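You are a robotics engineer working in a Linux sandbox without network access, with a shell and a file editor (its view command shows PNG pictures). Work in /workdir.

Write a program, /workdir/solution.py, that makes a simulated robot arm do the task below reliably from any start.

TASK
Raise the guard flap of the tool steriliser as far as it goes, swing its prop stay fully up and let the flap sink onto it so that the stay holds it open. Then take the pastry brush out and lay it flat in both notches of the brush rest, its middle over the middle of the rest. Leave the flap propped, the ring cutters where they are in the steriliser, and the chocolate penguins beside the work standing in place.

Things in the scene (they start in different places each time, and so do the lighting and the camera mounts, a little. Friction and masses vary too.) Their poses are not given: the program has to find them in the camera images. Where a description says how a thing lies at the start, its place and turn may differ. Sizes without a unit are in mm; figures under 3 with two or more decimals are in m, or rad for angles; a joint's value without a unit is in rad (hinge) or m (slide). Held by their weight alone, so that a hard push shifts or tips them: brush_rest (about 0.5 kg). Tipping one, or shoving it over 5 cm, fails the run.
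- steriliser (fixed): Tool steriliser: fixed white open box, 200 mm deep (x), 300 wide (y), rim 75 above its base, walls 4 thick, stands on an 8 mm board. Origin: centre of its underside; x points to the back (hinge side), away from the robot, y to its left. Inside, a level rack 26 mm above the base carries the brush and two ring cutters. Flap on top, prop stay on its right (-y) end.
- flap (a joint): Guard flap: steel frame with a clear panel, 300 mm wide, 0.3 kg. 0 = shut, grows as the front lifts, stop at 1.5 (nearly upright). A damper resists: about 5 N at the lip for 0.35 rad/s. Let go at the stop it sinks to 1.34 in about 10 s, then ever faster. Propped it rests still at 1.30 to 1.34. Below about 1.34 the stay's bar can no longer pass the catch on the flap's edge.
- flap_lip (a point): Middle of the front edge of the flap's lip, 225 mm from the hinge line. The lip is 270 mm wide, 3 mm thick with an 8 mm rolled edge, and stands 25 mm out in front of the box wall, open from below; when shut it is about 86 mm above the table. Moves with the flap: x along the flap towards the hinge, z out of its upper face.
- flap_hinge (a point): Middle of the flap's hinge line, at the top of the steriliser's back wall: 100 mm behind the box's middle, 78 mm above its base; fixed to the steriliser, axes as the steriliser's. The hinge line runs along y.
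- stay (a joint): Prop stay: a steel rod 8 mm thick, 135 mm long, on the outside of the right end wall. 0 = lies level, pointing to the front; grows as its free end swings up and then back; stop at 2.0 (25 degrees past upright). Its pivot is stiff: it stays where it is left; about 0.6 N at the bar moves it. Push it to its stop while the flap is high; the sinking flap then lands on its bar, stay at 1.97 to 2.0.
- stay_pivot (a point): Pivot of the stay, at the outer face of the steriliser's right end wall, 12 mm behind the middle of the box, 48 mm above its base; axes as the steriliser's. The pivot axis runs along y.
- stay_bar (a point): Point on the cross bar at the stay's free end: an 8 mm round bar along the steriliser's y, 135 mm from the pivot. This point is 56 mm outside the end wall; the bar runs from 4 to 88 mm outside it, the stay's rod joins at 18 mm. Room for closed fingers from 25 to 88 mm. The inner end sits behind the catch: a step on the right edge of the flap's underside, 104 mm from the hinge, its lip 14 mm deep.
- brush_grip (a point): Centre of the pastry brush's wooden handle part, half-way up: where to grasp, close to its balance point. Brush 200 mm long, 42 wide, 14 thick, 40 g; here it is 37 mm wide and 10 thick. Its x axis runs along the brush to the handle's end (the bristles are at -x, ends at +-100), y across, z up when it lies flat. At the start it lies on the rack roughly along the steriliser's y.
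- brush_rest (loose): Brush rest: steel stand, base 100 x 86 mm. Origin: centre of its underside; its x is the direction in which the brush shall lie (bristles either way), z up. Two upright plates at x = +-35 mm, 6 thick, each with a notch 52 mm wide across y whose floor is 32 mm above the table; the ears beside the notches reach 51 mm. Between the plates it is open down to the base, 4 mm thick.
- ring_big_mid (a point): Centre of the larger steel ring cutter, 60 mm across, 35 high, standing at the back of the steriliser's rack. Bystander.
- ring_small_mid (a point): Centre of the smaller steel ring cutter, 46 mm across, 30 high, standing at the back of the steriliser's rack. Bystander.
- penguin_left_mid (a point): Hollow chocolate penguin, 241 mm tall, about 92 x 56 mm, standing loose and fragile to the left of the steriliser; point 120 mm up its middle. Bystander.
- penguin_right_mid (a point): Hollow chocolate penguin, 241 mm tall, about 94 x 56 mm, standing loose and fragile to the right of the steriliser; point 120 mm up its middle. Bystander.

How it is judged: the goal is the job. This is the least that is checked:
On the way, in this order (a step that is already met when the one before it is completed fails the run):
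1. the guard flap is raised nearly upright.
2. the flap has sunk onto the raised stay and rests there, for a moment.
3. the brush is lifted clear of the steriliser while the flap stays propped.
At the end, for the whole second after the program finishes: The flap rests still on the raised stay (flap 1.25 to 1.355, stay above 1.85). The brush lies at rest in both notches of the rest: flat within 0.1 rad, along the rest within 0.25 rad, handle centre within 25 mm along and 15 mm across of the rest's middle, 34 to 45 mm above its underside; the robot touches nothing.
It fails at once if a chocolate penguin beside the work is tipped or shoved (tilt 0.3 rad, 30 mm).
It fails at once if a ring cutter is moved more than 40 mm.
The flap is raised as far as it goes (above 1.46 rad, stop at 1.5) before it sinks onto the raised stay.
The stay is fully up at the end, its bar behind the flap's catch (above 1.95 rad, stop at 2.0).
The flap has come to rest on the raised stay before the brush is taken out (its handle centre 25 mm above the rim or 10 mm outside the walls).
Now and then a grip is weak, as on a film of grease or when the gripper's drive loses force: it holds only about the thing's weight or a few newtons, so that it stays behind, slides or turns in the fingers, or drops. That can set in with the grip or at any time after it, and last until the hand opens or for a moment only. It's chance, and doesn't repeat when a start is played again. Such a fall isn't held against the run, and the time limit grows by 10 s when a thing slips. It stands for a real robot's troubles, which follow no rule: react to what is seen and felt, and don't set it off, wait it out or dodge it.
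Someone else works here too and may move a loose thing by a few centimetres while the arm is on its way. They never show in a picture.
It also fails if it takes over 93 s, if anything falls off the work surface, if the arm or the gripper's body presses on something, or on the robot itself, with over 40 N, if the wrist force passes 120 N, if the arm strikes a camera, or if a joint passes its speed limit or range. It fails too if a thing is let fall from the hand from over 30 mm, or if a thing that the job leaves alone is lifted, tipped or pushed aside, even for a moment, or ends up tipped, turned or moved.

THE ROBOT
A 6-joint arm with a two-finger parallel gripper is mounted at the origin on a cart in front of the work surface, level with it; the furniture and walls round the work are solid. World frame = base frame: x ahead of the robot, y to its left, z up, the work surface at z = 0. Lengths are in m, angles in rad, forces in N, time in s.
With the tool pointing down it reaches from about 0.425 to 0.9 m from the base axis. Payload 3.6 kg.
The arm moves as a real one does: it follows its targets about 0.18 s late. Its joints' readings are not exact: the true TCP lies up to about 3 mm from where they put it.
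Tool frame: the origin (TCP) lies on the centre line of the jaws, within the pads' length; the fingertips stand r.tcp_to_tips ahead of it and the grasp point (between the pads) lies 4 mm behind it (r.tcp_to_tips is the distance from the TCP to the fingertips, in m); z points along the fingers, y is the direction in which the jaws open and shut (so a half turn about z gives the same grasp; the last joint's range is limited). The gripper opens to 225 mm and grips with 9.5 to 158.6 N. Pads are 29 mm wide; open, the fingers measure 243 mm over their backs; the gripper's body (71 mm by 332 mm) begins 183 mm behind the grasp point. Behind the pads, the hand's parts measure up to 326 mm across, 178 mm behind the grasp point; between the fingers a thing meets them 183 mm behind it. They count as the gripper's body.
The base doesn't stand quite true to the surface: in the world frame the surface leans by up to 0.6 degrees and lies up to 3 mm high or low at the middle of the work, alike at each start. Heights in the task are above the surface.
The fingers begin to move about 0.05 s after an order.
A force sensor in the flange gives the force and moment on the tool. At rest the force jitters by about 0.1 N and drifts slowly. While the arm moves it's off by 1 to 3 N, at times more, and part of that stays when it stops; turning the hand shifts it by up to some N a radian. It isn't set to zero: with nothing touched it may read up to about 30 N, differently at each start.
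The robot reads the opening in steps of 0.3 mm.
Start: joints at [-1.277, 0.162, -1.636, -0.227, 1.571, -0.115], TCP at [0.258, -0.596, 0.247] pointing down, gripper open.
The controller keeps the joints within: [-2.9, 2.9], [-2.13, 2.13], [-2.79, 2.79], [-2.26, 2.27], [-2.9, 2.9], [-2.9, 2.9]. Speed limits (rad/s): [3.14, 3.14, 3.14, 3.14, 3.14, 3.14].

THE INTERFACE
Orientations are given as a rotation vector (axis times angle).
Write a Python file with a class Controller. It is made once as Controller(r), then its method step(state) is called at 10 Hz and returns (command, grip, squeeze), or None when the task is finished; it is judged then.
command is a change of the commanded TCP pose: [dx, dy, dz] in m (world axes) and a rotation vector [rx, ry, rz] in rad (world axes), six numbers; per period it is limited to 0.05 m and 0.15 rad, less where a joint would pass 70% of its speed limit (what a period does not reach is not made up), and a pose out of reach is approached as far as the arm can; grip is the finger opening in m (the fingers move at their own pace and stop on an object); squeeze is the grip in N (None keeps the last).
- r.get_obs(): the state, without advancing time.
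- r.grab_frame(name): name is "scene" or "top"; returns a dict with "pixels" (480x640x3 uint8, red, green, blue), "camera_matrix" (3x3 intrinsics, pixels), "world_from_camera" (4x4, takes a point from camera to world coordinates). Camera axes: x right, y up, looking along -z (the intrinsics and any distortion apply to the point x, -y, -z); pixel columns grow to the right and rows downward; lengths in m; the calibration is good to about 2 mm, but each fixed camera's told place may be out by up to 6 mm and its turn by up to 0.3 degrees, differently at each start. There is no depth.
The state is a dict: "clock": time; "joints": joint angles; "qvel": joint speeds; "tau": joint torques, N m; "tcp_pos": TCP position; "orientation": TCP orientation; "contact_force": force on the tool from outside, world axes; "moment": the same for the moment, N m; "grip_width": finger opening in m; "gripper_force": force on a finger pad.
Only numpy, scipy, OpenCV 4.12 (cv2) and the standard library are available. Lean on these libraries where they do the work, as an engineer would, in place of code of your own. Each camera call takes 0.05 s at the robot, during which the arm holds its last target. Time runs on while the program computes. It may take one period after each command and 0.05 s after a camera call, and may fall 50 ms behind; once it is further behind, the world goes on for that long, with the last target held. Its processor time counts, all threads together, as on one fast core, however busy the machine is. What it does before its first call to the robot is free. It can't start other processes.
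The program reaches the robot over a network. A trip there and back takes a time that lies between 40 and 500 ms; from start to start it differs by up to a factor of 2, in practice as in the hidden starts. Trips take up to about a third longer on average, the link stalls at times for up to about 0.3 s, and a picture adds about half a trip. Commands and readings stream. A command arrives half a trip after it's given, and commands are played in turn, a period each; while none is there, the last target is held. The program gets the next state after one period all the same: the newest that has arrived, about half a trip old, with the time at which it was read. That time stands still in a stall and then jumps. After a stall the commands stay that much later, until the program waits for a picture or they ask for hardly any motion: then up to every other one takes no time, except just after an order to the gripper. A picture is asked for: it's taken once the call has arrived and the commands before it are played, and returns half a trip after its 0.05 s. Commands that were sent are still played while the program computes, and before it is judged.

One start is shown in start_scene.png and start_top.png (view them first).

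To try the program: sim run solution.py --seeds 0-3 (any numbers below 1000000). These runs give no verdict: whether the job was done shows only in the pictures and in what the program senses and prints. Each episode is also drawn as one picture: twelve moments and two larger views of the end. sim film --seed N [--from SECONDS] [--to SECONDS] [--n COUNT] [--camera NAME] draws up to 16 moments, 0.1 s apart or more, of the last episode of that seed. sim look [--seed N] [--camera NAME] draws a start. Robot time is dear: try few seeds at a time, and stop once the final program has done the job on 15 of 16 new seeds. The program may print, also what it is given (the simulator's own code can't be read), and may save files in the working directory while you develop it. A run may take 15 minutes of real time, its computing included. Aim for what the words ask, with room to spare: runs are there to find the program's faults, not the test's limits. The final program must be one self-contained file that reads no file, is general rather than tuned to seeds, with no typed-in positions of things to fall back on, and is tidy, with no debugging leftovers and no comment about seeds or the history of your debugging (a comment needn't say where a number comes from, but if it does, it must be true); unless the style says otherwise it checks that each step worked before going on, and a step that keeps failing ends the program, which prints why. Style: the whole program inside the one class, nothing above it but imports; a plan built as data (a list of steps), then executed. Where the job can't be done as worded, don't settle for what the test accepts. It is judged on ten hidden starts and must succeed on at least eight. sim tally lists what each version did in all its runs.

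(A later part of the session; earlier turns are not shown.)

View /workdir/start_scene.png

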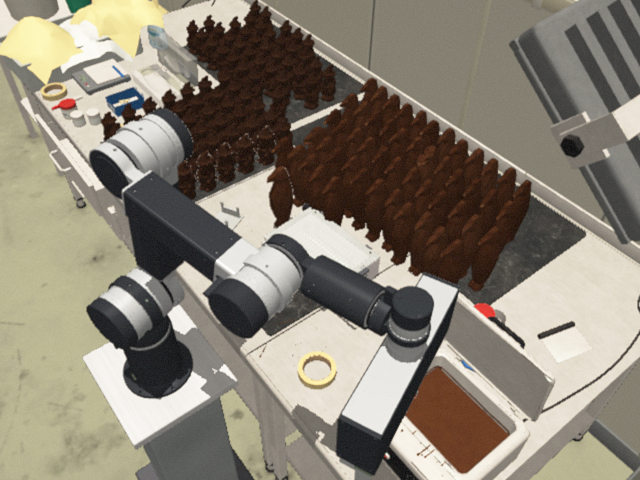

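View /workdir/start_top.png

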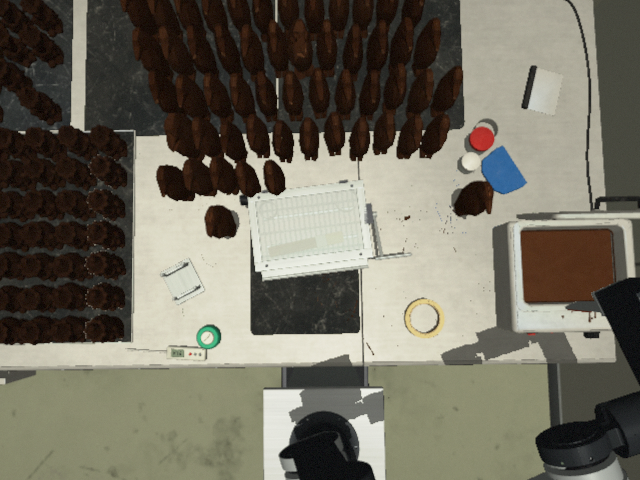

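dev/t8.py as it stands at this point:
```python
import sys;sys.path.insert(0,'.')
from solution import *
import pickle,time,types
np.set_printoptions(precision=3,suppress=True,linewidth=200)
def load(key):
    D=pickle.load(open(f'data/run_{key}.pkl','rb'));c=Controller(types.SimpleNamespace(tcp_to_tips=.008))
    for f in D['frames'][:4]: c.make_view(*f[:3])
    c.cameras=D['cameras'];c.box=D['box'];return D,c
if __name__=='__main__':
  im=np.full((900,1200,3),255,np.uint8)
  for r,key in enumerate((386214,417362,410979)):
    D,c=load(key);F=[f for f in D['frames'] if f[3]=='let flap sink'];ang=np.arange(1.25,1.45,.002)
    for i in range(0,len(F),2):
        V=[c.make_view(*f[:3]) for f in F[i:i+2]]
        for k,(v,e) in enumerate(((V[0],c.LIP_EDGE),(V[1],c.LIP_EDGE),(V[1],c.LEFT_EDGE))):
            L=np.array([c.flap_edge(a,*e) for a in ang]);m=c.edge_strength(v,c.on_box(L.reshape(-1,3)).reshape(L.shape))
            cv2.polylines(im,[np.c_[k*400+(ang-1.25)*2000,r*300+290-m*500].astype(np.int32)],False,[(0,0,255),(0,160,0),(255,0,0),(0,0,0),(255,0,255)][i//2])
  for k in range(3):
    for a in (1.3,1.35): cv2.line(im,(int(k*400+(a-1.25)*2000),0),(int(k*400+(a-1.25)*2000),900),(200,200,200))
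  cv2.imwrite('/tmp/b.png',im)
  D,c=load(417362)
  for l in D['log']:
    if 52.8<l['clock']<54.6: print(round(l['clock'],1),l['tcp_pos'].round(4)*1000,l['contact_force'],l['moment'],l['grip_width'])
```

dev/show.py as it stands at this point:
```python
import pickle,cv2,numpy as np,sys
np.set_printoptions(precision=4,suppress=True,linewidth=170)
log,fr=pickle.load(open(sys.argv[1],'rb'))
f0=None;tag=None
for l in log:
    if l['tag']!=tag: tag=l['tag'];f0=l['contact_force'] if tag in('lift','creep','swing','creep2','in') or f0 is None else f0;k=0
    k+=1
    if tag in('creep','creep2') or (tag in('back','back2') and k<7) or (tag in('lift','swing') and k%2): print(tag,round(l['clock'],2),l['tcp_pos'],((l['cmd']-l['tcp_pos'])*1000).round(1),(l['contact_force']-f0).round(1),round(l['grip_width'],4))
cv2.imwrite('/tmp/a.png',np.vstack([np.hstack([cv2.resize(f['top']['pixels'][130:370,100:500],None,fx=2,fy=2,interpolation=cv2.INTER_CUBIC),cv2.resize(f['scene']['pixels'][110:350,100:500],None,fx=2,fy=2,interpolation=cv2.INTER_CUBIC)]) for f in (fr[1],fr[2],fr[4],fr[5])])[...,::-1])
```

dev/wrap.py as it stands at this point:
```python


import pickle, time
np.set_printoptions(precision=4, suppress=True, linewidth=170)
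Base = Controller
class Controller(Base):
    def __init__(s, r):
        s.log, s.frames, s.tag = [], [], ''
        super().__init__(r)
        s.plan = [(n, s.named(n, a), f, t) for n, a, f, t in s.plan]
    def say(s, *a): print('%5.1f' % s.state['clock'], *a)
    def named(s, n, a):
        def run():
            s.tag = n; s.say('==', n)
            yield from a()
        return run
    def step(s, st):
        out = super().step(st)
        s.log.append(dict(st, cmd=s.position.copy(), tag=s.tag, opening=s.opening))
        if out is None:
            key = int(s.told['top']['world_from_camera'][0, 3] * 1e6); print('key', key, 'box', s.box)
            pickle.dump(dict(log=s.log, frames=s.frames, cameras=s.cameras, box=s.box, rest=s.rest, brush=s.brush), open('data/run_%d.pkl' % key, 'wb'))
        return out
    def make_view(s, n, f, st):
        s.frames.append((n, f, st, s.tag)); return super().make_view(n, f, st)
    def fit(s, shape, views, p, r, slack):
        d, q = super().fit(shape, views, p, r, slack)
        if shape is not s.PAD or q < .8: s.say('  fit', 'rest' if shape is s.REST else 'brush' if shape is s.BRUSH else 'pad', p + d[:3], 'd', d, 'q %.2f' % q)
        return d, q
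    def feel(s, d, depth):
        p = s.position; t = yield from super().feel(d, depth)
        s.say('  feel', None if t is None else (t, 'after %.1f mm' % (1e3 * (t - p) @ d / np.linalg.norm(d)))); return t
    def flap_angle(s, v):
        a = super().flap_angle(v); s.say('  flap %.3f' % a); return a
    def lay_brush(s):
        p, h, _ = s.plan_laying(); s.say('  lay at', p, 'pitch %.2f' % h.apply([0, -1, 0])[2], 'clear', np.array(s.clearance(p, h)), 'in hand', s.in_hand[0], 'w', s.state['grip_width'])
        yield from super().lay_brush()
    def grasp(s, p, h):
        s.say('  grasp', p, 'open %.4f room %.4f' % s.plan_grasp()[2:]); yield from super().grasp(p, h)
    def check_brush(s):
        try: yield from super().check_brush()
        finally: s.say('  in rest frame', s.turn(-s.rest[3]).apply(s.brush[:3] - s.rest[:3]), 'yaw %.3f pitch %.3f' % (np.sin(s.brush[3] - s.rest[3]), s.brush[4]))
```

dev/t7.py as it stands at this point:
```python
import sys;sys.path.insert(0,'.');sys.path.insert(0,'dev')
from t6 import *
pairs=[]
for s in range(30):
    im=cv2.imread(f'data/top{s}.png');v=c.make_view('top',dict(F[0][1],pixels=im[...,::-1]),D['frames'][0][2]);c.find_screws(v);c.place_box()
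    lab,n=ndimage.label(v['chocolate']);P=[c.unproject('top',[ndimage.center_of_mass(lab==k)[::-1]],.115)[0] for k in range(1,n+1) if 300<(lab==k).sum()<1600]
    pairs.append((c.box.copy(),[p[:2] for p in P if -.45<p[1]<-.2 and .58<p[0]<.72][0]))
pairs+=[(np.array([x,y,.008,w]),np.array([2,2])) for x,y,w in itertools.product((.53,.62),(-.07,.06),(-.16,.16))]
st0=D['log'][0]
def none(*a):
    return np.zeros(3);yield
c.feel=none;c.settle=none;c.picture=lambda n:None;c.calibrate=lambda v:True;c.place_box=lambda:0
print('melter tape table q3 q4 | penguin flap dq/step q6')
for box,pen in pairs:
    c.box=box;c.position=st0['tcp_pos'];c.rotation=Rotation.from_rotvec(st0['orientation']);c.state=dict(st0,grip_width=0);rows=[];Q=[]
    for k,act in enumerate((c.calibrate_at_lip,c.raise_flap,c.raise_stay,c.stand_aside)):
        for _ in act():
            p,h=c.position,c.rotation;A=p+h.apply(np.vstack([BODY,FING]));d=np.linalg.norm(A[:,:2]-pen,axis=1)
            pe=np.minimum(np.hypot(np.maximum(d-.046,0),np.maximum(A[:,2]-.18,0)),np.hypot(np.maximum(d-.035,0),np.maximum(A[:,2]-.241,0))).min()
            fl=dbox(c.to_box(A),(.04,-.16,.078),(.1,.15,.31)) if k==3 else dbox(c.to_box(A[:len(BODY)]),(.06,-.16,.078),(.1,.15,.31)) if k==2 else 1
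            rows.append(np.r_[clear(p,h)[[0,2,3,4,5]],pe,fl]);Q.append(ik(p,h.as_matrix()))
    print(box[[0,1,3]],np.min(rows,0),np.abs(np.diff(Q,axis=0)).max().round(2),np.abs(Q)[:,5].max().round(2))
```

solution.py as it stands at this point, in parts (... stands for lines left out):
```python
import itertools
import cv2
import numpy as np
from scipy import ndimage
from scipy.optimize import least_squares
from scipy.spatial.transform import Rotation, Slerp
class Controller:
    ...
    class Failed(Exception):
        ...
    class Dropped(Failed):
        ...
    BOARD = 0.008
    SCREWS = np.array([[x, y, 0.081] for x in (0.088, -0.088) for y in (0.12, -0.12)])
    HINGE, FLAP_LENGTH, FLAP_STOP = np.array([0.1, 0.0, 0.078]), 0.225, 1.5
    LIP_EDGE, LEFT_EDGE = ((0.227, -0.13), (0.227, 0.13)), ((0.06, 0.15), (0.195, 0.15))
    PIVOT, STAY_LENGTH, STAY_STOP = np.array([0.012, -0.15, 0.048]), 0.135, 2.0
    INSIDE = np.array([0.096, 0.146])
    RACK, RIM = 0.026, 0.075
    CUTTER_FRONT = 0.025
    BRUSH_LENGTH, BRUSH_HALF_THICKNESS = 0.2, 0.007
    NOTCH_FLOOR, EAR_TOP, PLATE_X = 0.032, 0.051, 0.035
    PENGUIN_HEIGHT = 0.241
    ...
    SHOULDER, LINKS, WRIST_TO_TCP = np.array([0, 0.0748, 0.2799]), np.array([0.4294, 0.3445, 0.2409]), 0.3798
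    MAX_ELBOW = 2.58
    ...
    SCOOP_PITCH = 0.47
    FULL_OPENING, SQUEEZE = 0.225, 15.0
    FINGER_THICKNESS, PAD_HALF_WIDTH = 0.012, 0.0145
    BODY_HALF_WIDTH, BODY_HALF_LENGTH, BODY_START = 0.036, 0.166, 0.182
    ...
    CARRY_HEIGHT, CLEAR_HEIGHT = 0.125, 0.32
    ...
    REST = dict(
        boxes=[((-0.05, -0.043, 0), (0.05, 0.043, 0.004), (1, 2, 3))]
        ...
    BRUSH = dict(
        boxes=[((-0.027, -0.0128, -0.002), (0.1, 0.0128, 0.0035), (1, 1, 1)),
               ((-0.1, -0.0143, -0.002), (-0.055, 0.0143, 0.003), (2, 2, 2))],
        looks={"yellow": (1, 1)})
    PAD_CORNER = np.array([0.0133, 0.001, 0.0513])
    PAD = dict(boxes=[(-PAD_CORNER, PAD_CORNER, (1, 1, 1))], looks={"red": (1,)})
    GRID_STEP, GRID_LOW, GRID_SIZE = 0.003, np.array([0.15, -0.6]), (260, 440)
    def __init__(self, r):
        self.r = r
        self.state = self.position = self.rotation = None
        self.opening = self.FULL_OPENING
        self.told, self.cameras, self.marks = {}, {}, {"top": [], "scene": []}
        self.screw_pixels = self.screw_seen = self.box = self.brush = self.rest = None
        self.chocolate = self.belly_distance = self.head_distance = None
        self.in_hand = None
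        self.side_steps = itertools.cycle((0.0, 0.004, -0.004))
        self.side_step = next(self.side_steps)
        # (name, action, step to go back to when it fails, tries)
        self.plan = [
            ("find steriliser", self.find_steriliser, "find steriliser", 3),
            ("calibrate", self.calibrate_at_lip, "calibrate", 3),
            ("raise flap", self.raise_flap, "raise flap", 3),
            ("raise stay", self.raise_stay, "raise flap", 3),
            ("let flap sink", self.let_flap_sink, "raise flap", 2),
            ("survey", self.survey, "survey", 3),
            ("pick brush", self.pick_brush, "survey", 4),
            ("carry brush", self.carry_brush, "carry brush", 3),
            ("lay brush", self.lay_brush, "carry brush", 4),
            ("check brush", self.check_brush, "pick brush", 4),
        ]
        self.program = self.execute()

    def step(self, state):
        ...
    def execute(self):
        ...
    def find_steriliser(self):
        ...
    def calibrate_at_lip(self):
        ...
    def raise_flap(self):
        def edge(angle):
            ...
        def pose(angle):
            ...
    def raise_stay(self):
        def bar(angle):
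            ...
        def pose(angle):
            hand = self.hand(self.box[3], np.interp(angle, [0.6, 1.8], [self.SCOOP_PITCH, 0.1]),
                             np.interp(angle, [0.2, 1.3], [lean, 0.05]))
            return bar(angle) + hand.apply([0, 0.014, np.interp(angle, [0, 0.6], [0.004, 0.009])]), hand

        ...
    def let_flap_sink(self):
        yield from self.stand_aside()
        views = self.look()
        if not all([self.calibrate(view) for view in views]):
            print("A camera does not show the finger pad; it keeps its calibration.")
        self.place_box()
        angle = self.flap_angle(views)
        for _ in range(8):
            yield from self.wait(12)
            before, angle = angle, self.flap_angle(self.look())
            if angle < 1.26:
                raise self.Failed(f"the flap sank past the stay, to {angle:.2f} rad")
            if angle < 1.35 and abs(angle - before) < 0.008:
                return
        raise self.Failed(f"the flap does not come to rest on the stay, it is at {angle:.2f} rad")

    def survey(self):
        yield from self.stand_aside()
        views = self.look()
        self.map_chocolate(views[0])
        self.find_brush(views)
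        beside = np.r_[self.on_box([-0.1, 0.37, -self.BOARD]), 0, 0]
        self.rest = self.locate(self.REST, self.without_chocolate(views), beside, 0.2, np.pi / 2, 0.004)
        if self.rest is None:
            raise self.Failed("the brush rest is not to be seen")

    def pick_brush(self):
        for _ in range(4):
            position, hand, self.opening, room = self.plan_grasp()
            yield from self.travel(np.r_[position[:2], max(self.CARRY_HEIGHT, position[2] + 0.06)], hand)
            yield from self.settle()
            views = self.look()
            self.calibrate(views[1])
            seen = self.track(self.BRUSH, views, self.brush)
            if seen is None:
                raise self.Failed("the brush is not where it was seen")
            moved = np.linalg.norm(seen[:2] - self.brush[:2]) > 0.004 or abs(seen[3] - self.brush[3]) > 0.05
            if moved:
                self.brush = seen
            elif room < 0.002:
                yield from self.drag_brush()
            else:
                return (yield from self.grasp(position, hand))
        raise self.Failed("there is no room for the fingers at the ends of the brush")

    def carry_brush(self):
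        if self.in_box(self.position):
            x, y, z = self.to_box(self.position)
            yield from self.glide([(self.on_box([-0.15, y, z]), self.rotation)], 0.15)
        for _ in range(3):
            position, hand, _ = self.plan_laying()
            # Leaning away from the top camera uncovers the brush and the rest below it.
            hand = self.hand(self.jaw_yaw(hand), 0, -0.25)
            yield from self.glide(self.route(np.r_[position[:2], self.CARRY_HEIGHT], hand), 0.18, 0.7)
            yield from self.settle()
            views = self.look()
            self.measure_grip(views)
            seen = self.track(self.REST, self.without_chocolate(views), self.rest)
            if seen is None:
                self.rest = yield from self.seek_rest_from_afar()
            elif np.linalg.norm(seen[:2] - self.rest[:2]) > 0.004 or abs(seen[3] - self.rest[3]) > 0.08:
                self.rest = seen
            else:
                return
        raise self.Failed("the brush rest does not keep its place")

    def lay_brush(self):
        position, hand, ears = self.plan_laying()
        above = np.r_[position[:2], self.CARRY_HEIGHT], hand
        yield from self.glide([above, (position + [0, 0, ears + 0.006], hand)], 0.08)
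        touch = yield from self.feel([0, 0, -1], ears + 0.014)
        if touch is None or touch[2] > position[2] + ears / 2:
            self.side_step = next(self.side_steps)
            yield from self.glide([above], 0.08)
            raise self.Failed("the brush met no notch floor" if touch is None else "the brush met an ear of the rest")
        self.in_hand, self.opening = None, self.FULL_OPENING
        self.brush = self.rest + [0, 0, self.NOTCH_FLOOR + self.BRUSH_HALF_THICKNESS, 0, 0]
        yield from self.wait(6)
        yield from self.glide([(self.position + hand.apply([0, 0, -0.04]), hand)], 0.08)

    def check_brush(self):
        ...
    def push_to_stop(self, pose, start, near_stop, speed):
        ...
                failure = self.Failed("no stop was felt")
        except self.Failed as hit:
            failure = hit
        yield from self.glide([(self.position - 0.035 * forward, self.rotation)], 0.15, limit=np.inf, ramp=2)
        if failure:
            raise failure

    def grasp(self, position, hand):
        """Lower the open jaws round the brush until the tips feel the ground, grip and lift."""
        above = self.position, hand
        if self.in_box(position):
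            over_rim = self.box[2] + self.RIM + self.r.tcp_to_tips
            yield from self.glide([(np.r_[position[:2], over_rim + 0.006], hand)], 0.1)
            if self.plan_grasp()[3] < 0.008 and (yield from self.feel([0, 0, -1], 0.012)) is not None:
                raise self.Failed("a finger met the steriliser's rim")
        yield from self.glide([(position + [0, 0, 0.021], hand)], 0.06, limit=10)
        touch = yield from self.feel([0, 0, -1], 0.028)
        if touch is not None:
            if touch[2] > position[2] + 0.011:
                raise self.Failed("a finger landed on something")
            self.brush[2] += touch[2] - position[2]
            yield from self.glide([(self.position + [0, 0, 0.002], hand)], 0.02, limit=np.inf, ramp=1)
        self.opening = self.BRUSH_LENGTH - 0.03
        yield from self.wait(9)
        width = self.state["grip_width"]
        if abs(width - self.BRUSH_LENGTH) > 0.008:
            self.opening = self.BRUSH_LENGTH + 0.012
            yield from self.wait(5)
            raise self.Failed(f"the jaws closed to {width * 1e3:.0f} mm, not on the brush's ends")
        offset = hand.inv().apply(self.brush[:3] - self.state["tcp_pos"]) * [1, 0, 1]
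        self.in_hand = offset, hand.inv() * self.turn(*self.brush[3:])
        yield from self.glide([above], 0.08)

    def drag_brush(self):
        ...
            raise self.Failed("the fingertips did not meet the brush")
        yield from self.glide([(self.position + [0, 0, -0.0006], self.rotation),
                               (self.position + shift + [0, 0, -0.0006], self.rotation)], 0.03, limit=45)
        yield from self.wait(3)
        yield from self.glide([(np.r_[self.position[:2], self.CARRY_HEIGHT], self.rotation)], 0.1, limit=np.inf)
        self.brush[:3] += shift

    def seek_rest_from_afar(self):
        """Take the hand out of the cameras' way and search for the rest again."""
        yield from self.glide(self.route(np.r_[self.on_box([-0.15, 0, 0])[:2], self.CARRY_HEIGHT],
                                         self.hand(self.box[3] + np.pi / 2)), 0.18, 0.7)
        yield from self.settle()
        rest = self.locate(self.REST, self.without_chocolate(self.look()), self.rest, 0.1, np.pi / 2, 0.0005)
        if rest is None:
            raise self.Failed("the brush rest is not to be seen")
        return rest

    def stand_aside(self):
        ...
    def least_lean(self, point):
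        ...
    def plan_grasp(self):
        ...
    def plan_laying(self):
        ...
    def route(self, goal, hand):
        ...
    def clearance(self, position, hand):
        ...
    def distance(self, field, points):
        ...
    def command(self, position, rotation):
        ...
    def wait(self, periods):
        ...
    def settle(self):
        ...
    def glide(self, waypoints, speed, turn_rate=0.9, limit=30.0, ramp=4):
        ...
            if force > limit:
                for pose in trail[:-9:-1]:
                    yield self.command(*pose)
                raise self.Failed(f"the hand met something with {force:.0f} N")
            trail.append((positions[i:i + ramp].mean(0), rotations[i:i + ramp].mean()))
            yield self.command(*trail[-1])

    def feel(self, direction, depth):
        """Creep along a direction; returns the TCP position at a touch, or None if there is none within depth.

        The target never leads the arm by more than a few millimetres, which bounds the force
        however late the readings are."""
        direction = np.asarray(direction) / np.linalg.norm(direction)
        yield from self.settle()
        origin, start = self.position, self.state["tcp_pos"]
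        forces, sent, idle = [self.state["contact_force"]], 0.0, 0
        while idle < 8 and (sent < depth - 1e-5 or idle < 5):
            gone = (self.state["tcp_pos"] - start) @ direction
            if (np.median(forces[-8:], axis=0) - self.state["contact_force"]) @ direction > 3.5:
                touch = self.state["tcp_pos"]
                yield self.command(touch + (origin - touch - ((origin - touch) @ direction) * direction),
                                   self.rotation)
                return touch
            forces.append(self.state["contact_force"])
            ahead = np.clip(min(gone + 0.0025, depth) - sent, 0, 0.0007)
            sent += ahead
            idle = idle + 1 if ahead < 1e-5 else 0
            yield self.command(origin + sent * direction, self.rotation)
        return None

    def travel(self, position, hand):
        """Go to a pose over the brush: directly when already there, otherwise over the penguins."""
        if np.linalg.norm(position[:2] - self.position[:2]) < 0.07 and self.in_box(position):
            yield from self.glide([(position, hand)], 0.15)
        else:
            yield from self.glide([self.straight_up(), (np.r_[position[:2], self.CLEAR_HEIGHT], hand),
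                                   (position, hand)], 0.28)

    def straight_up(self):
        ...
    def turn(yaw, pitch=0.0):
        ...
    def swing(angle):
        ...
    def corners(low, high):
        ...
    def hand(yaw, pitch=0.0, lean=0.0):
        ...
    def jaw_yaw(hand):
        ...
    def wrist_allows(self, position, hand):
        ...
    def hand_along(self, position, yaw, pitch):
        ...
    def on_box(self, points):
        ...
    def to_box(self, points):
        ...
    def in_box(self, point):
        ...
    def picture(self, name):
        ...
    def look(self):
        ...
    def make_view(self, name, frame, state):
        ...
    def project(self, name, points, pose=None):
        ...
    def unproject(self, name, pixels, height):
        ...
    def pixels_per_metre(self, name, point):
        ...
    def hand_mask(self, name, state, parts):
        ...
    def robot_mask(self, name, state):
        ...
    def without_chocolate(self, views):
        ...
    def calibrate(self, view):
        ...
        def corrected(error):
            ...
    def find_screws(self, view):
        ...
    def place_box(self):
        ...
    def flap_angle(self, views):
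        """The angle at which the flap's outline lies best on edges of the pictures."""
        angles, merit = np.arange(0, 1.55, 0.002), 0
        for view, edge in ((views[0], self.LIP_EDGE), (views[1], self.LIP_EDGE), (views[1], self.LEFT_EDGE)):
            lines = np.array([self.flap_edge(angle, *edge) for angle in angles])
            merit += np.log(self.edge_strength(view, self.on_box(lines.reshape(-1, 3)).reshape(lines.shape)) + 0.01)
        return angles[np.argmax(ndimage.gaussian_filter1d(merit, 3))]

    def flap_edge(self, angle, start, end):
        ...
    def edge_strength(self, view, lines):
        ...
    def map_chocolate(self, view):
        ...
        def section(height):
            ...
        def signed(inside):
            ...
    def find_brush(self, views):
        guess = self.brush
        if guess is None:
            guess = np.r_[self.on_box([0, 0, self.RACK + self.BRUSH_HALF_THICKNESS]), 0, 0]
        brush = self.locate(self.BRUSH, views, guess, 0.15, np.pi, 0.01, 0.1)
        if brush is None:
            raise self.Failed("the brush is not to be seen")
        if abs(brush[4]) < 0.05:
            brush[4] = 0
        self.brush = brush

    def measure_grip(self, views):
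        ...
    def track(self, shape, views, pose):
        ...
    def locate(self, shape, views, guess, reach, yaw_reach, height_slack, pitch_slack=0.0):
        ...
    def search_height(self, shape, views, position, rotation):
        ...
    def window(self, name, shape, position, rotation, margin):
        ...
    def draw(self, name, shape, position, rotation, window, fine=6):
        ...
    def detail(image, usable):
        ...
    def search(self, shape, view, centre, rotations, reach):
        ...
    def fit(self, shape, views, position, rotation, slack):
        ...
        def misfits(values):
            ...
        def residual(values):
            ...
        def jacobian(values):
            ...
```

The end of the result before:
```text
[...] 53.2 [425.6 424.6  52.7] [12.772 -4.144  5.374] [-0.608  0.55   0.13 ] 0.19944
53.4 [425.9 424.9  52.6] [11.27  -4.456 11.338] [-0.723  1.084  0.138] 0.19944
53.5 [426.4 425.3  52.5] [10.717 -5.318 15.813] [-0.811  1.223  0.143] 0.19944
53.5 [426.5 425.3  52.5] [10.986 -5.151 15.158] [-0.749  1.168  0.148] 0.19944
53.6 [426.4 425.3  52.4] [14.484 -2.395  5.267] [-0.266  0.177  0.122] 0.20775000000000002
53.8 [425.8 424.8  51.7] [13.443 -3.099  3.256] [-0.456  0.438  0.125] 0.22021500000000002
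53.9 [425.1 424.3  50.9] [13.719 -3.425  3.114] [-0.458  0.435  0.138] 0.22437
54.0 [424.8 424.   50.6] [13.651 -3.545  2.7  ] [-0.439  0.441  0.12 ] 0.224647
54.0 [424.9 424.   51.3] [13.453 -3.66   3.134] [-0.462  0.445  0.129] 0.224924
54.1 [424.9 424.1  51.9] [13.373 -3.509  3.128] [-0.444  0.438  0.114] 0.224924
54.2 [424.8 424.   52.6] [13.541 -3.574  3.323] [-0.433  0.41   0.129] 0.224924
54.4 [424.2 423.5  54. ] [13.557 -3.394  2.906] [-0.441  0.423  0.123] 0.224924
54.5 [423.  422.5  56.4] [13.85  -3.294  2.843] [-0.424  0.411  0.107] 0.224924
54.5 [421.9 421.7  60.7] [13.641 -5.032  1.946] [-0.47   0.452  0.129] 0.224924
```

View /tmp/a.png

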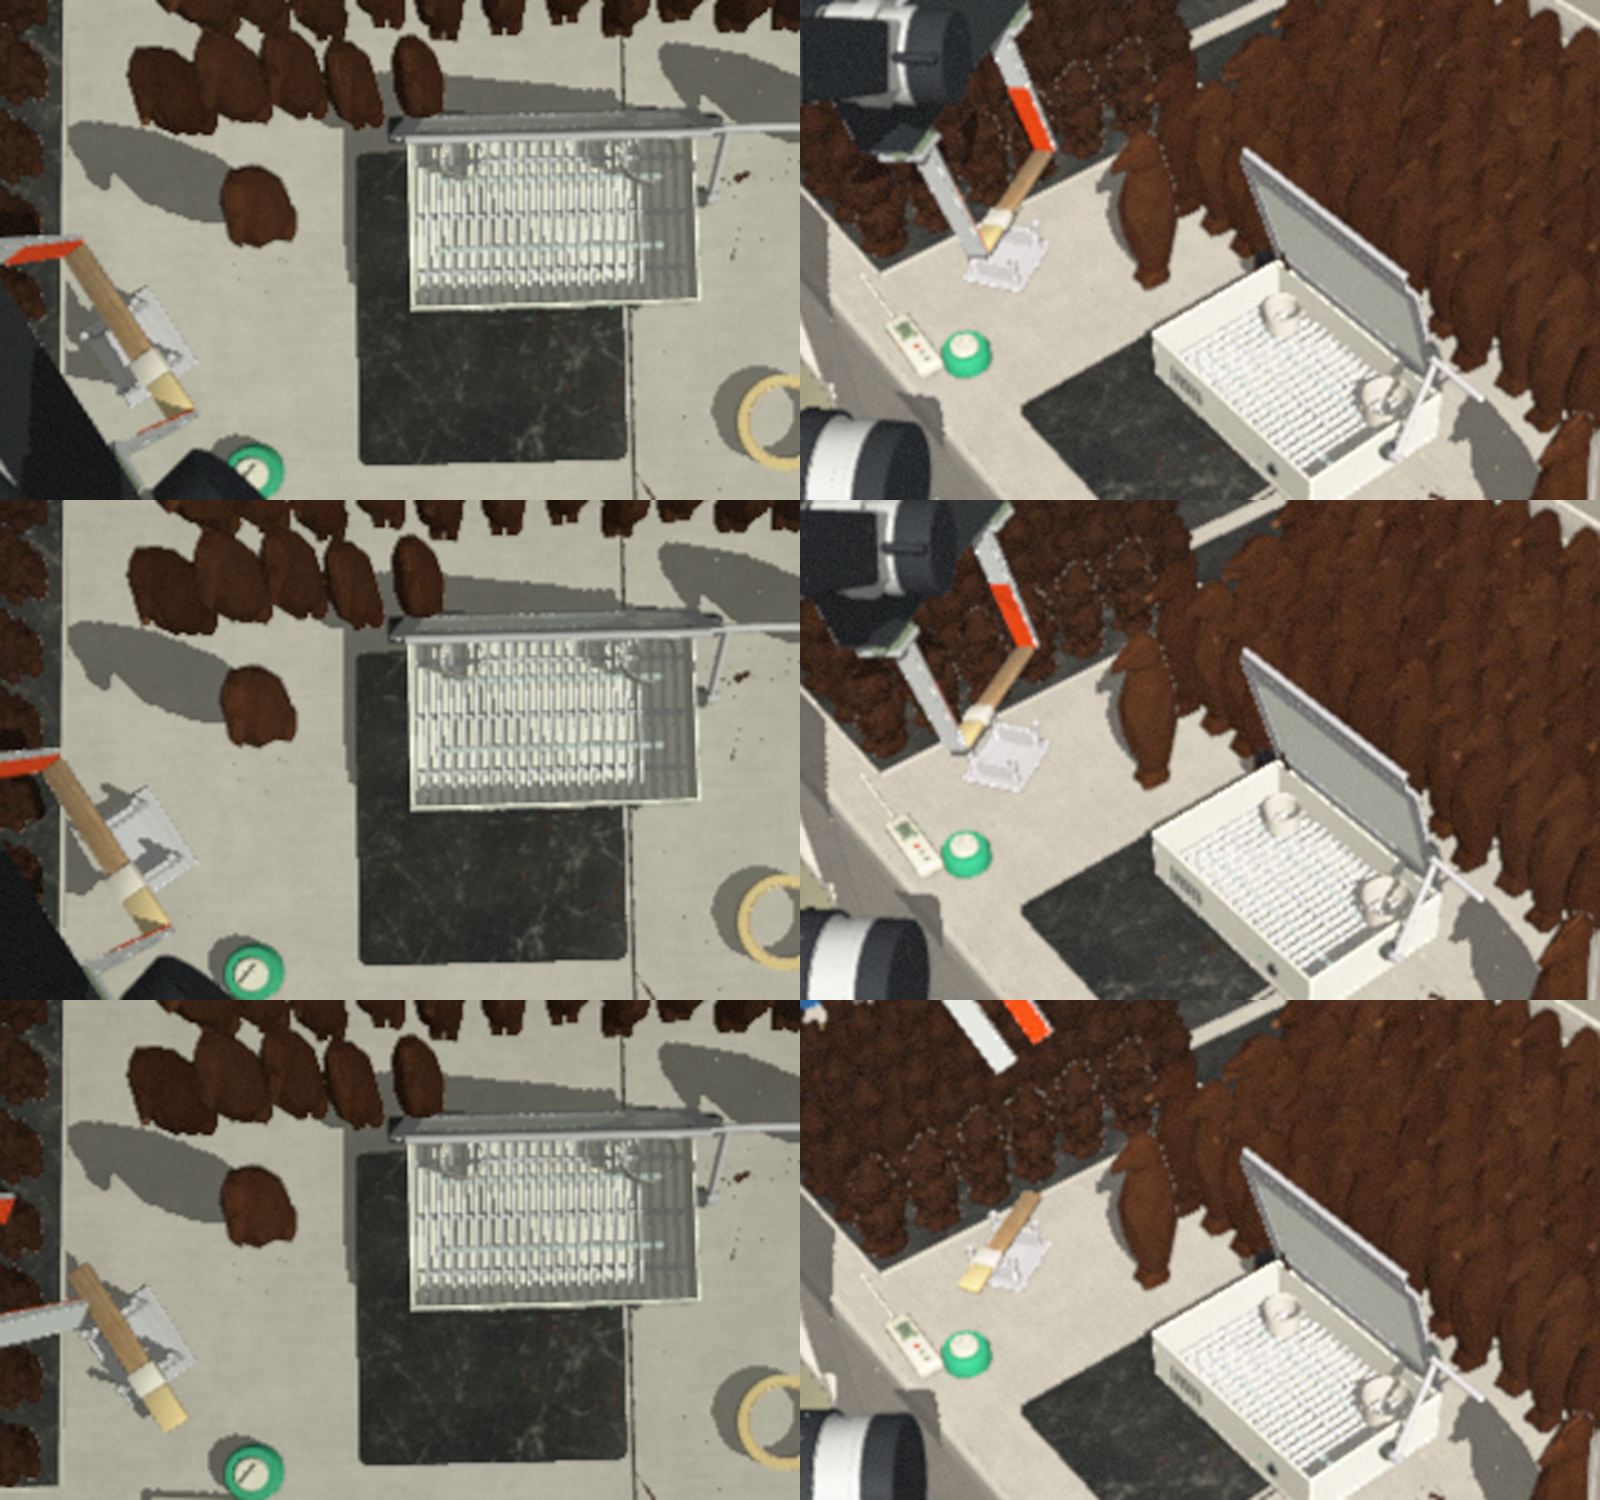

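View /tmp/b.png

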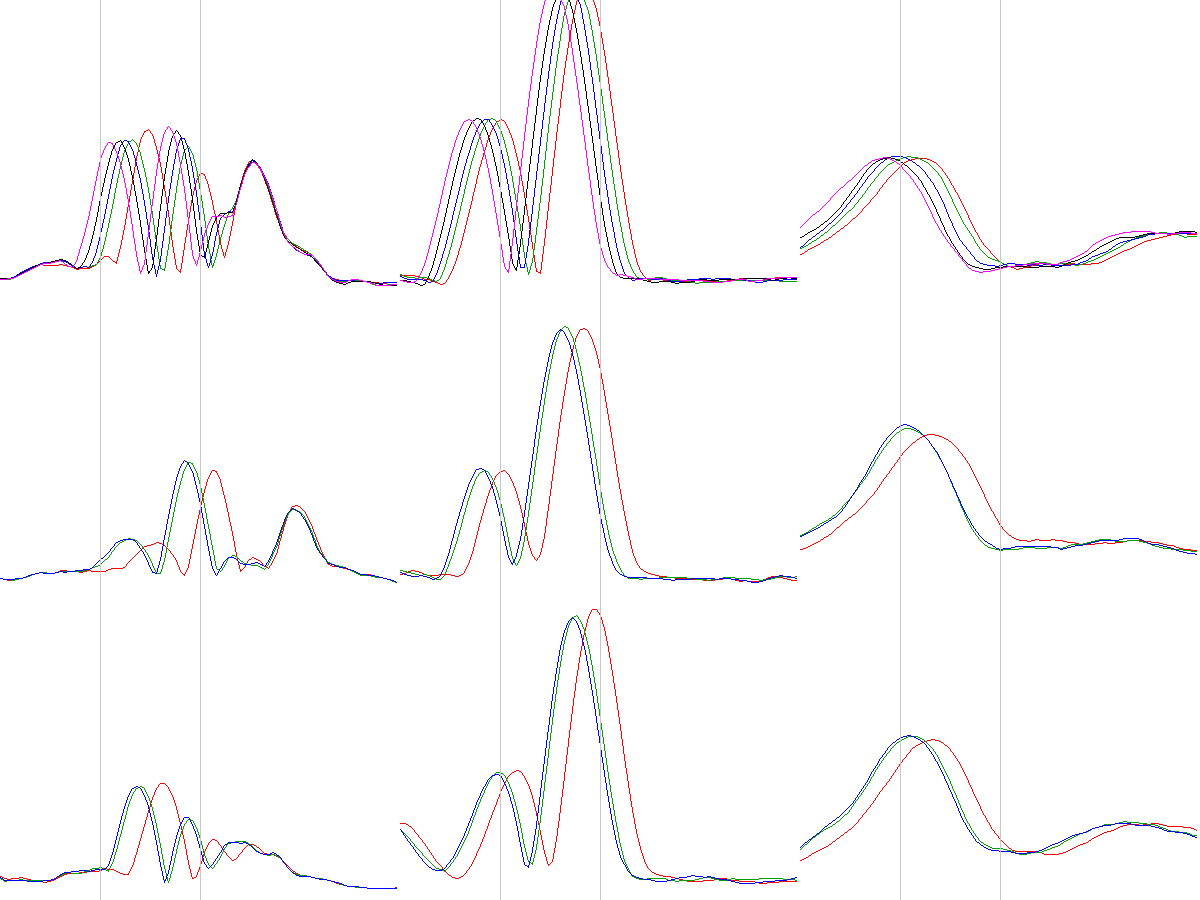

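```bash
cd /workdir; cat > dev/t9.py <<'E'
import sys;sys.path.insert(0,'dev')
from t8 import *
ims=[]
for key in (386214,417362,410979):
    D,c=load(key);ang=np.arange(1.25,1.45,.0005);L=np.array([c.flap_edge(a,*c.LIP_EDGE) for a in ang]);L=c.on_box(L.reshape(-1,3)).reshape(L.shape)
    print([(round(f[2]['clock'],1),round(float(ang[c.edge_strength(c.make_view(*f[:3]),L).argmax()]),4)) for f in D['frames'] if f[0]=='scene' and f[3]!='pick brush'])
    for f in (D['frames'][2],D['frames'][-2]):
        u=c.project('top',c.on_box([.068,-.19,.171])).round().astype(int)-25
        im=cv2.resize(f[1]['pixels'][u[1]:u[1]+50,u[0]:u[0]+50,::-1],None,fx=10,fy=10,interpolation=cv2.INTER_CUBIC)
        for a,col in ((2,(0,0,255)),(1.95,(255,0,0))):
            P=c.project('top',c.on_box([c.PIVOT+[0,y,0]+.135*c.swing(a) for y in(-.06,-.1)]));cv2.polylines(im,[((P-u+.5)*10).astype(np.int32)],False,col)
        ims.append(im)
cv2.imwrite('/tmp/a.png',np.vstack([np.hstack(ims[0::2]),np.hstack(ims[1::2])]))
D,c=load(417362)
for l in D['log']:
    if 14.0<l['clock']<15.2 or 37.9<l['clock']<40.1: print(round(l['clock'],1),l['tcp_pos'].round(4)*1000,l['cmd'].round(4)*1000,l['contact_force'].round(1),l['grip_width'])
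E
python3 dev/t9.py
```

View /tmp/a.png

```text
[(23.5, 1.3425), (25.0, 1.3385), (26.5, 1.3345), (28.0, 1.331), (29.5, 1.3265), (29.9, 1.3255), (47.1, 1.312), (48.1, 1.312), (58.7, 1.312)]
[(23.1, 1.3415), (24.6, 1.3325), (26.1, 1.33), (26.5, 1.3295), (45.6, 1.3055), (48.3, 1.3055), (58.2, 1.3055)]
[(22.9, 1.347), (24.4, 1.3375), (25.8, 1.3365), (26.2, 1.336), (44.2, 1.31), (54.0, 1.31)]
14.0 [ 412.  -234.1   53.6] [ 428.1 -232.3   37.9] [13.8 -6.1  5.5] 0.000554
14.1 [ 418.  -233.6   47.9] [ 428.1 -232.3   41. ] [14.1 -6.   5.3] 0.000554
14.2 [ 423.1 -233.    42.8] [ 428.4 -232.1   47.2] [13.5 -6.6  5.8] 0.000554
14.3 [ 426.  -232.4   40.7] [ 429.2 -231.8   56.5] [14.6 -6.3  5.3] 0.000554
14.4 [ 427.1 -231.5   40.9] [ 431.  -231.3   68.8] [14.6 -6.9  6.8] 0.000554
14.5 [ 426.5 -228.5   44. ] [ 434.  -230.8   80.8] [13.4 -4.7  2.3] 0.000554
14.6 [ 427.7 -228.9   53.3] [ 438.2 -230.2   92.5] [10.7 -5.   4.7] 0.000554
14.7 [ 429.1 -229.    64.5] [ 443.5 -229.7  103.7] [ 8.4 -4.4  6.6] 0.000554
14.8 [ 431.5 -229.    75.9] [ 449.7 -229.2  114.5] [ 2.6 -5.2  8.1] 0.000554
14.9 [ 434.9 -229.    87.2] [ 456.8 -229.   124.7] [-1.3 -8.1  8.6] 0.000554
15.0 [ 439.3 -229.1   98.2] [ 464.6 -228.9  134.4] [ -5.1 -10.8  12.8] 0.000554
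15.1 [ 447.3 -228.8  110. ] [ 473.1 -228.9  143.4] [ 9.  -7.9  7.3] 0.000554
37.9 [516.  -43.4  42.5] [515.9 -43.1  39.8] [ 9.9 -8.7  3.3] 0.21883
38.0 [516.  -43.4  41.8] [515.9 -43.1  39.1] [10.4 -8.9  3.6] 0.21883
38.1 [516.  -43.4  41.1] [515.9 -43.1  38.4] [10.4 -8.8  3.6] 0.21883
38.2 [516.3 -43.3  40.8] [515.9 -43.1  40.8] [ -2.5 -11.8  27.8] 0.21883
38.3 [516.8 -43.2  40.8] [515.9 -43.1  41.8] [-14.8 -14.9  49. ] 0.21883
38.4 [516.9 -43.3  40.8] [515.9 -43.1  42.8] [-14.7 -14.2  47.8] 0.21883
38.5 [516.9 -43.2  40.8] [515.9 -43.1  42.8] [-14.5 -14.3  47.5] 0.21883
38.6 [516.8 -43.2  40.8] [515.9 -43.1  42.8] [ -3.1 -14.6  40.7] 0.218553
38.7 [516.3 -41.5  40.4] [515.9 -43.1  42.8] [11.8 -4.8 16.3] 0.21052
38.8 [516.3 -41.5  40.4] [515.9 -43.1  42.8] [ 9.9 -7.7 23.9] 0.19944
38.9 [516.2 -41.4  40.4] [515.9 -43.1  42.8] [16.4 -9.3 13.7] 0.19944
39.0 [516.2 -41.5  40.4] [515.9 -43.1  42.8] [17.7 -9.7 11.8] 0.19944
39.1 [516.2 -41.5  40.4] [515.9 -43.1  42.8] [17.8 -9.7 12.1] 0.19944
39.2 [516.2 -41.5  40.4] [515.9 -43.1  42.8] [17.8 -9.7 12.3] 0.19944
39.3 [516.2 -41.5  40.4] [515.9 -43.1  42.8] [17.8 -9.6 12. ] 0.19944
39.4 [516.2 -41.5  40.4] [515.9 -43.1  44.7] [17.9 -9.6 12.1] 0.19944
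39.5 [516.2 -41.5  40.4] [515.9 -43.1  48.4] [18.  -9.6 11.9] 0.19944
39.6 [515.6 -41.4  40.4] [515.9 -43.1  54. ] [ 16.1 -10.7   9.7] 0.19944
39.7 [513.4 -40.8  40.7] [515.9 -43.1  61.5] [10.9 -9.6  4.1] 0.19944
39.8 [511.8 -40.6  43.5] [515.9 -43.1  69. ] [10.1 -8.   1.1] 0.19944
39.9 [513.4 -41.7  50.8] [515.9 -43.1  76.4] [10.7 -8.6  1.8] 0.19944
40.0 [514.8 -42.5  59.2] [515.9 -43.1  83.9] [ 9.4 -9.3  1.4] 0.19944
```

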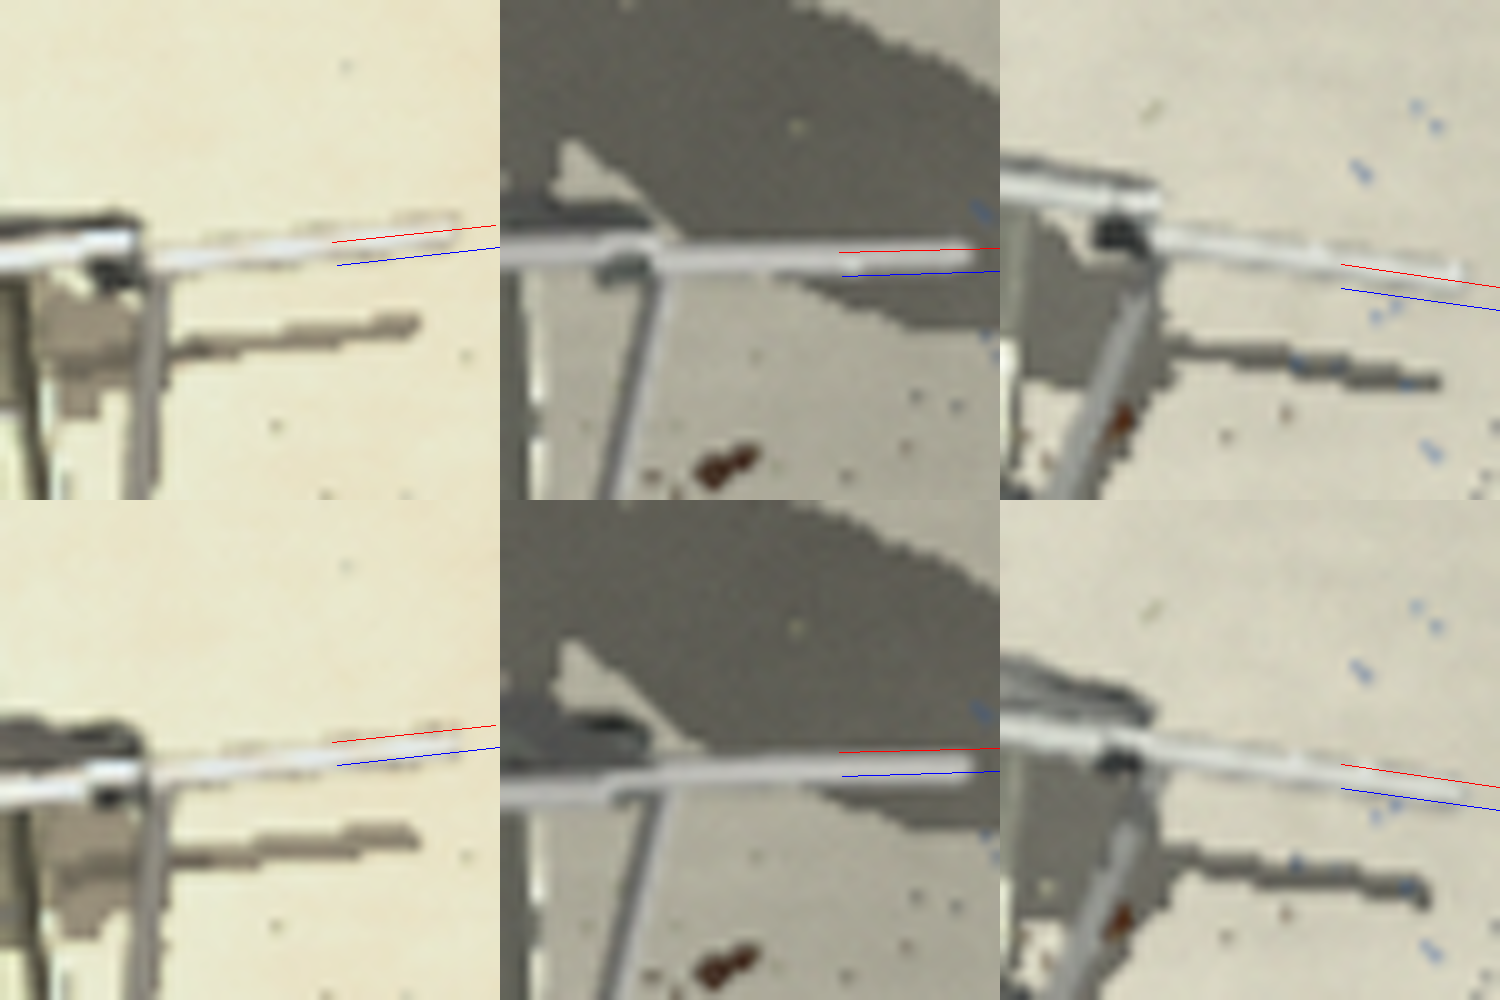

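```bash
cd /workdir; python3 - <<'E'
s=open('solution.py').read()
def rep(a,b):
    global s
    assert s.count(a)==1,(s.count(a),a)
    s=s.replace(a,b)
def between(a,b,new):
    global s
    i=s.index(a);j=s.index(b,i);s=s[:i]+new+s[j:]
rep('''            return bar(angle) + hand.apply([0, 0.014, np.interp(angle, [0, 0.6], [0.004, 0.009])]), hand
''','''            # The finger draws back at first, so that it cannot wedge against the bar.
            return bar(angle) + hand.apply([0, 0.014, np.interp(angle, [0, 0.8, 1.4], [0.011, 0.005, 0.009])]), hand
''')
rep('''        angles, merit = np.arange(0, 1.55, 0.002), 0
        for view, edge in ((views[0], self.LIP_EDGE), (views[1], self.LIP_EDGE), (views[1], self.LEFT_EDGE)):
            lines = np.array([self.flap_edge(angle, *edge) for angle in angles])
            merit += np.log(self.edge_strength(view, self.on_box(lines.reshape(-1, 3)).reshape(lines.shape)) + 0.01)
        return angles[np.argmax(ndimage.gaussian_filter1d(merit, 3))]
''','''        angles, strengths = np.arange(0, 1.55, 0.002), []
        for view, edge in ((views[0], self.LIP_EDGE), (views[1], self.LEFT_EDGE), (views[1], self.LIP_EDGE)):
            lines = np.array([self.flap_edge(angle, *edge) for angle in angles])
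            strengths.append(self.edge_strength(view, self.on_box(lines.reshape(-1, 3)).reshape(lines.shape)))
        rough = angles[np.argmax(np.log(ndimage.gaussian_filter1d(strengths, 8) + 0.01).sum(0))]
        return angles[np.argmax(strengths[-1] * (np.abs(angles - rough) < 0.06))]
''')
rep("if angle < 1.35 and abs(angle - before) < 0.008:","if angle < 1.365 and abs(angle - before) < 0.009:")
rep("if angle < 1.26:","if angle < 1.25:")
rep("beside, 0.2, np.pi / 2, 0.004)","beside, 0.2, np.pi / 2, 0.002)")
rep("touch[2] > position[2] + ears / 2","touch[2] > position[2] + 0.6 * ears")
between("    def pick_brush(self):","    def carry_brush",'''    def pick_brush(self):
        for attempt in range(4):
            position, hand, self.opening, room = self.plan_grasp()
            yield from self.travel(np.r_[position[:2], max(self.CARRY_HEIGHT, position[2] + 0.06)], hand)
            yield from self.settle()
            views = self.look()
            if attempt == 0 and self.in_box(position) and self.calibrate(views[1]):
                self.brush += self.fit(self.BRUSH, self.brush_views, self.brush[:3], self.turn(*self.brush[3:]),
                                       [0.005, 0.005, 0.01, 0, 0])[0]
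            seen = self.track(self.BRUSH, views, self.brush)
            if seen is None:
                raise self.Failed("the brush is not where it was seen")
            if np.linalg.norm(seen[:2] - self.brush[:2]) > 0.006 or abs(seen[3] - self.brush[3]) > 0.06:
                self.brush = seen
            elif room < 0.002:
                yield from self.drag_brush()
            else:
                return (yield from self.grasp(position, hand, room))
        raise self.Failed("there is no room for the fingers at the ends of the brush")

''')
between("    def grasp(self","    def seek_rest_from_afar",'''    def grasp(self, position, hand, room):
        """Lower the open jaws round the brush until the tips feel the ground, grip and lift."""
        above, doubt = (self.position, hand), 0.005
        on_rack = self.box[2] + self.RACK + self.r.tcp_to_tips
        if self.in_box(position) and self.brush[4] == 0 and abs(position[2] - on_rack) < 0.015:
            position, doubt = np.r_[position[:2], on_rack], 0.0
        over_rim = self.box[2] + self.RIM + self.r.tcp_to_tips + 0.005
        if room < 0.007 and over_rim > position[2] + 0.03:
            yield from self.glide([(np.r_[position[:2], over_rim], hand)], 0.1)
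            if (yield from self.feel([0, 0, -1], 0.01)) is not None:
                raise self.Failed("a finger met the steriliser's rim")
        yield from self.glide([(position + [0, 0, 0.014 + doubt], hand)], 0.06, limit=12)
        touch = yield from self.feel([0, 0, -1], 0.02 + 2 * doubt, 0.005)
        if touch is not None:
            if touch[2] > position[2] + 0.006 + doubt:
                raise self.Failed("a finger landed on something")
            position = np.r_[position[:2], touch[2]]
            # The joints stick on a move this small unless it is overdone for a moment.
            yield from self.glide([(position + [0, 0, 0.005], hand), (position + [0, 0, 0.0015], hand)], 0.02,
                                  limit=np.inf, ramp=1)
            yield from self.wait(2)
        self.opening = self.BRUSH_LENGTH - 0.03
        yield from self.wait(9)
        width = self.state["grip_width"]
        if abs(width - self.BRUSH_LENGTH) > 0.008:
            self.opening = self.BRUSH_LENGTH + 0.012
            yield from self.wait(5)
            raise self.Failed(f"the jaws closed to {width * 1e3:.0f} mm, not on the brush's ends")
        centre = position + hand.apply([0, 0, self.r.tcp_to_tips - self.BRUSH_HALF_THICKNESS])
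        self.in_hand = (hand.inv().apply(centre - self.state["tcp_pos"]) * [1, 0, 1],
                        hand.inv() * self.turn(*self.brush[3:]))
        yield from self.glide([above], 0.08, ramp=6)

    def drag_brush(self):
        """Slide the brush away from the steriliser's walls with the fingertips pressed on its handle."""
        self.opening = 0.0
        while self.state["grip_width"] > 0.003:
            yield from self.wait(1)
        top = np.r_[self.brush[:2], self.box[2] + self.RACK + 2 * self.BRUSH_HALF_THICKNESS + self.r.tcp_to_tips]
        shift = np.r_[self.on_box([-0.04, 0, 0])[:2] - top[:2], 0]
        yield from self.glide([(top + [0, 0, 0.05], self.rotation), (top + [0, 0, 0.004], self.rotation)], 0.08)
        yield from self.settle()
        unloaded = self.state["contact_force"][2]
        if (yield from self.feel([0, 0, -1], 0.012, 0.005)) is None:
            raise self.Failed("the fingertips did not meet the brush")
        periods = int(np.linalg.norm(shift) / 0.002) + 1
        for _ in range(periods):
            rise = np.clip(2e-5 * (self.state["contact_force"][2] - unloaded - 10), -2e-4, 4e-4)
            yield self.command(self.position + shift / periods + [0, 0, rise], self.rotation)
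        yield from self.wait(3)
        yield from self.glide([(np.r_[self.position[:2], self.CARRY_HEIGHT], self.rotation)], 0.1, limit=np.inf)
        self.brush[:3] += shift

''')
between("    def feel(self","    def travel",'''    def feel(self, direction, depth, speed=0.007):
        """Creep along a direction; returns the TCP position at a touch, or None if there is none within depth.

        The target never leads the arm by more than a few millimetres, which bounds the force
        however late the readings are."""
        direction = np.asarray(direction) / np.linalg.norm(direction)
        yield from self.settle()
        origin, start = self.position, self.state["tcp_pos"]
        forces, sent, idle = [self.state["contact_force"]], 0.0, 0
        while idle < (6 if sent >= depth else 25):
            position, force = self.state["tcp_pos"], self.state["contact_force"]
            if (np.median(forces[-8:], axis=0) - force) @ direction > 3.5:
                yield self.command(origin + ((position - origin) @ direction) * direction, self.rotation)
                return position
            forces.append(force)
            target = min(sent + speed / 10, (position - start) @ direction + 0.0025, depth)
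            sent, idle = (target, 0) if target > sent else (sent, idle + 1)
            yield self.command(origin + sent * direction, self.rotation)
        return None

''')
rep("        self.brush = brush\n","        self.brush, self.brush_views = brush, views\n")
rep("self.box = self.brush = self.rest = None","self.box = self.rest = self.brush = self.brush_views = None")
open('solution.py','w').write(s)
s=open('dev/wrap.py').read()
rep("def feel(s, d, depth):","def feel(s, d, depth, *a):");rep("super().feel(d, depth)","super().feel(d, depth, *a)")
rep("def grasp(s, p, h):","def grasp(s, p, h, room):");rep("super().grasp(p, h)","super().grasp(p, h, room)")
open('dev/wrap.py','w').write(s)
s=open('dev/t7.py').read()
rep("c.stand_aside)):","c.stand_aside,lambda:c.travel(c.on_box([-.02,.025,.117]),c.hand(box[3]+np.pi/2+.05)),c.stand_aside)):")
rep("np.vstack([BODY,FING]))","np.vstack([BODY,FING+[0,c.opening/2*(k>0)+.1*(k==4)*.5,0],FING-[0,c.opening/2*(k>0)+.1*(k==4)*.5,0]]))")
rep("if k==3 else","if k>=3 else")
open('dev/t7.py','w').write(s)
E
python3 dev/t7.py | tail -22
```

```text
[ 0.589 -0.019 -0.035] [0.1   0.046 0.092 0.171 1.18  0.074 0.001] 0.16 1.79
[ 0.61  -0.042 -0.012] [0.083 0.062 0.1   0.226 0.977 0.065 0.001] 0.15 1.79
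[0.572 0.021 0.05 ] [0.119 0.057 0.092 0.176 1.24  0.111 0.001] 0.16 1.79
[0.558 0.03  0.077] [0.119 0.055 0.092 0.176 1.284 0.127 0.001] 0.16 1.79
[0.568 0.005 0.033] [0.112 0.046 0.092 0.186 1.264 0.085 0.001] 0.16 1.79
[ 0.57   0.006 -0.05 ] [0.117 0.043 0.082 0.185 1.392 0.072 0.001] 0.16 1.79
[ 0.552 -0.039  0.036] [0.106 0.022 0.1   0.162 1.145 0.032 0.001] 0.16 1.79
[ 0.573 -0.03   0.075] [0.093 0.047 0.1   0.211 1.14  0.039 0.001] 0.16 1.79
[ 0.581 -0.027  0.006] [0.097 0.043 0.096 0.182 1.148 0.095 0.001] 0.16 1.79
[ 0.567 -0.043 -0.049] [0.099 0.02  0.092 0.189 1.268 0.019 0.001] 0.16 1.79
[ 0.572 -0.026  0.071] [0.098 0.045 0.1   0.195 1.125 0.084 0.001] 0.16 1.79
[ 0.599 -0.009 -0.065] [0.099 0.054 0.087 0.173 1.215 0.073 0.001] 0.15 1.79
[ 0.56  -0.002  0.021] [0.115 0.036 0.092 0.179 1.285 0.093 0.001] 0.16 1.79
[ 0.538 -0.009 -0.06 ] [0.119 0.015 0.082 0.189 1.448 0.101 0.001] 0.16 1.79
[ 0.53 -0.07 -0.16] [0.106 0.    0.087 0.15  1.412 1.901 0.001] 0.15 1.79
[ 0.53 -0.07  0.16] [0.052 0.027 0.1   0.176 1.325 1.901 0.001] 0.16 1.79
[ 0.53  0.06 -0.16] [0.119 0.063 0.049 0.143 1.438 1.901 0.001] 0.17 1.79
[0.53 0.06 0.16] [0.119 0.061 0.092 0.186 1.374 1.901 0.001] 0.16 1.79
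[ 0.62 -0.07 -0.16] [0.073 0.046 0.09  0.207 1.036 1.901 0.001] 0.15 1.79
[ 0.62 -0.07  0.16] [0.027 0.1   0.1   0.299 1.146 1.901 0.001] 0.15 1.79
[ 0.62  0.06 -0.16] [0.116 0.058 0.056 0.15  1.259 1.901 0.001] 0.15 1.79
[0.62 0.06 0.16] [0.119 0.08  0.1   0.251 0.975 1.901 0.001] 0.16 1.79
```

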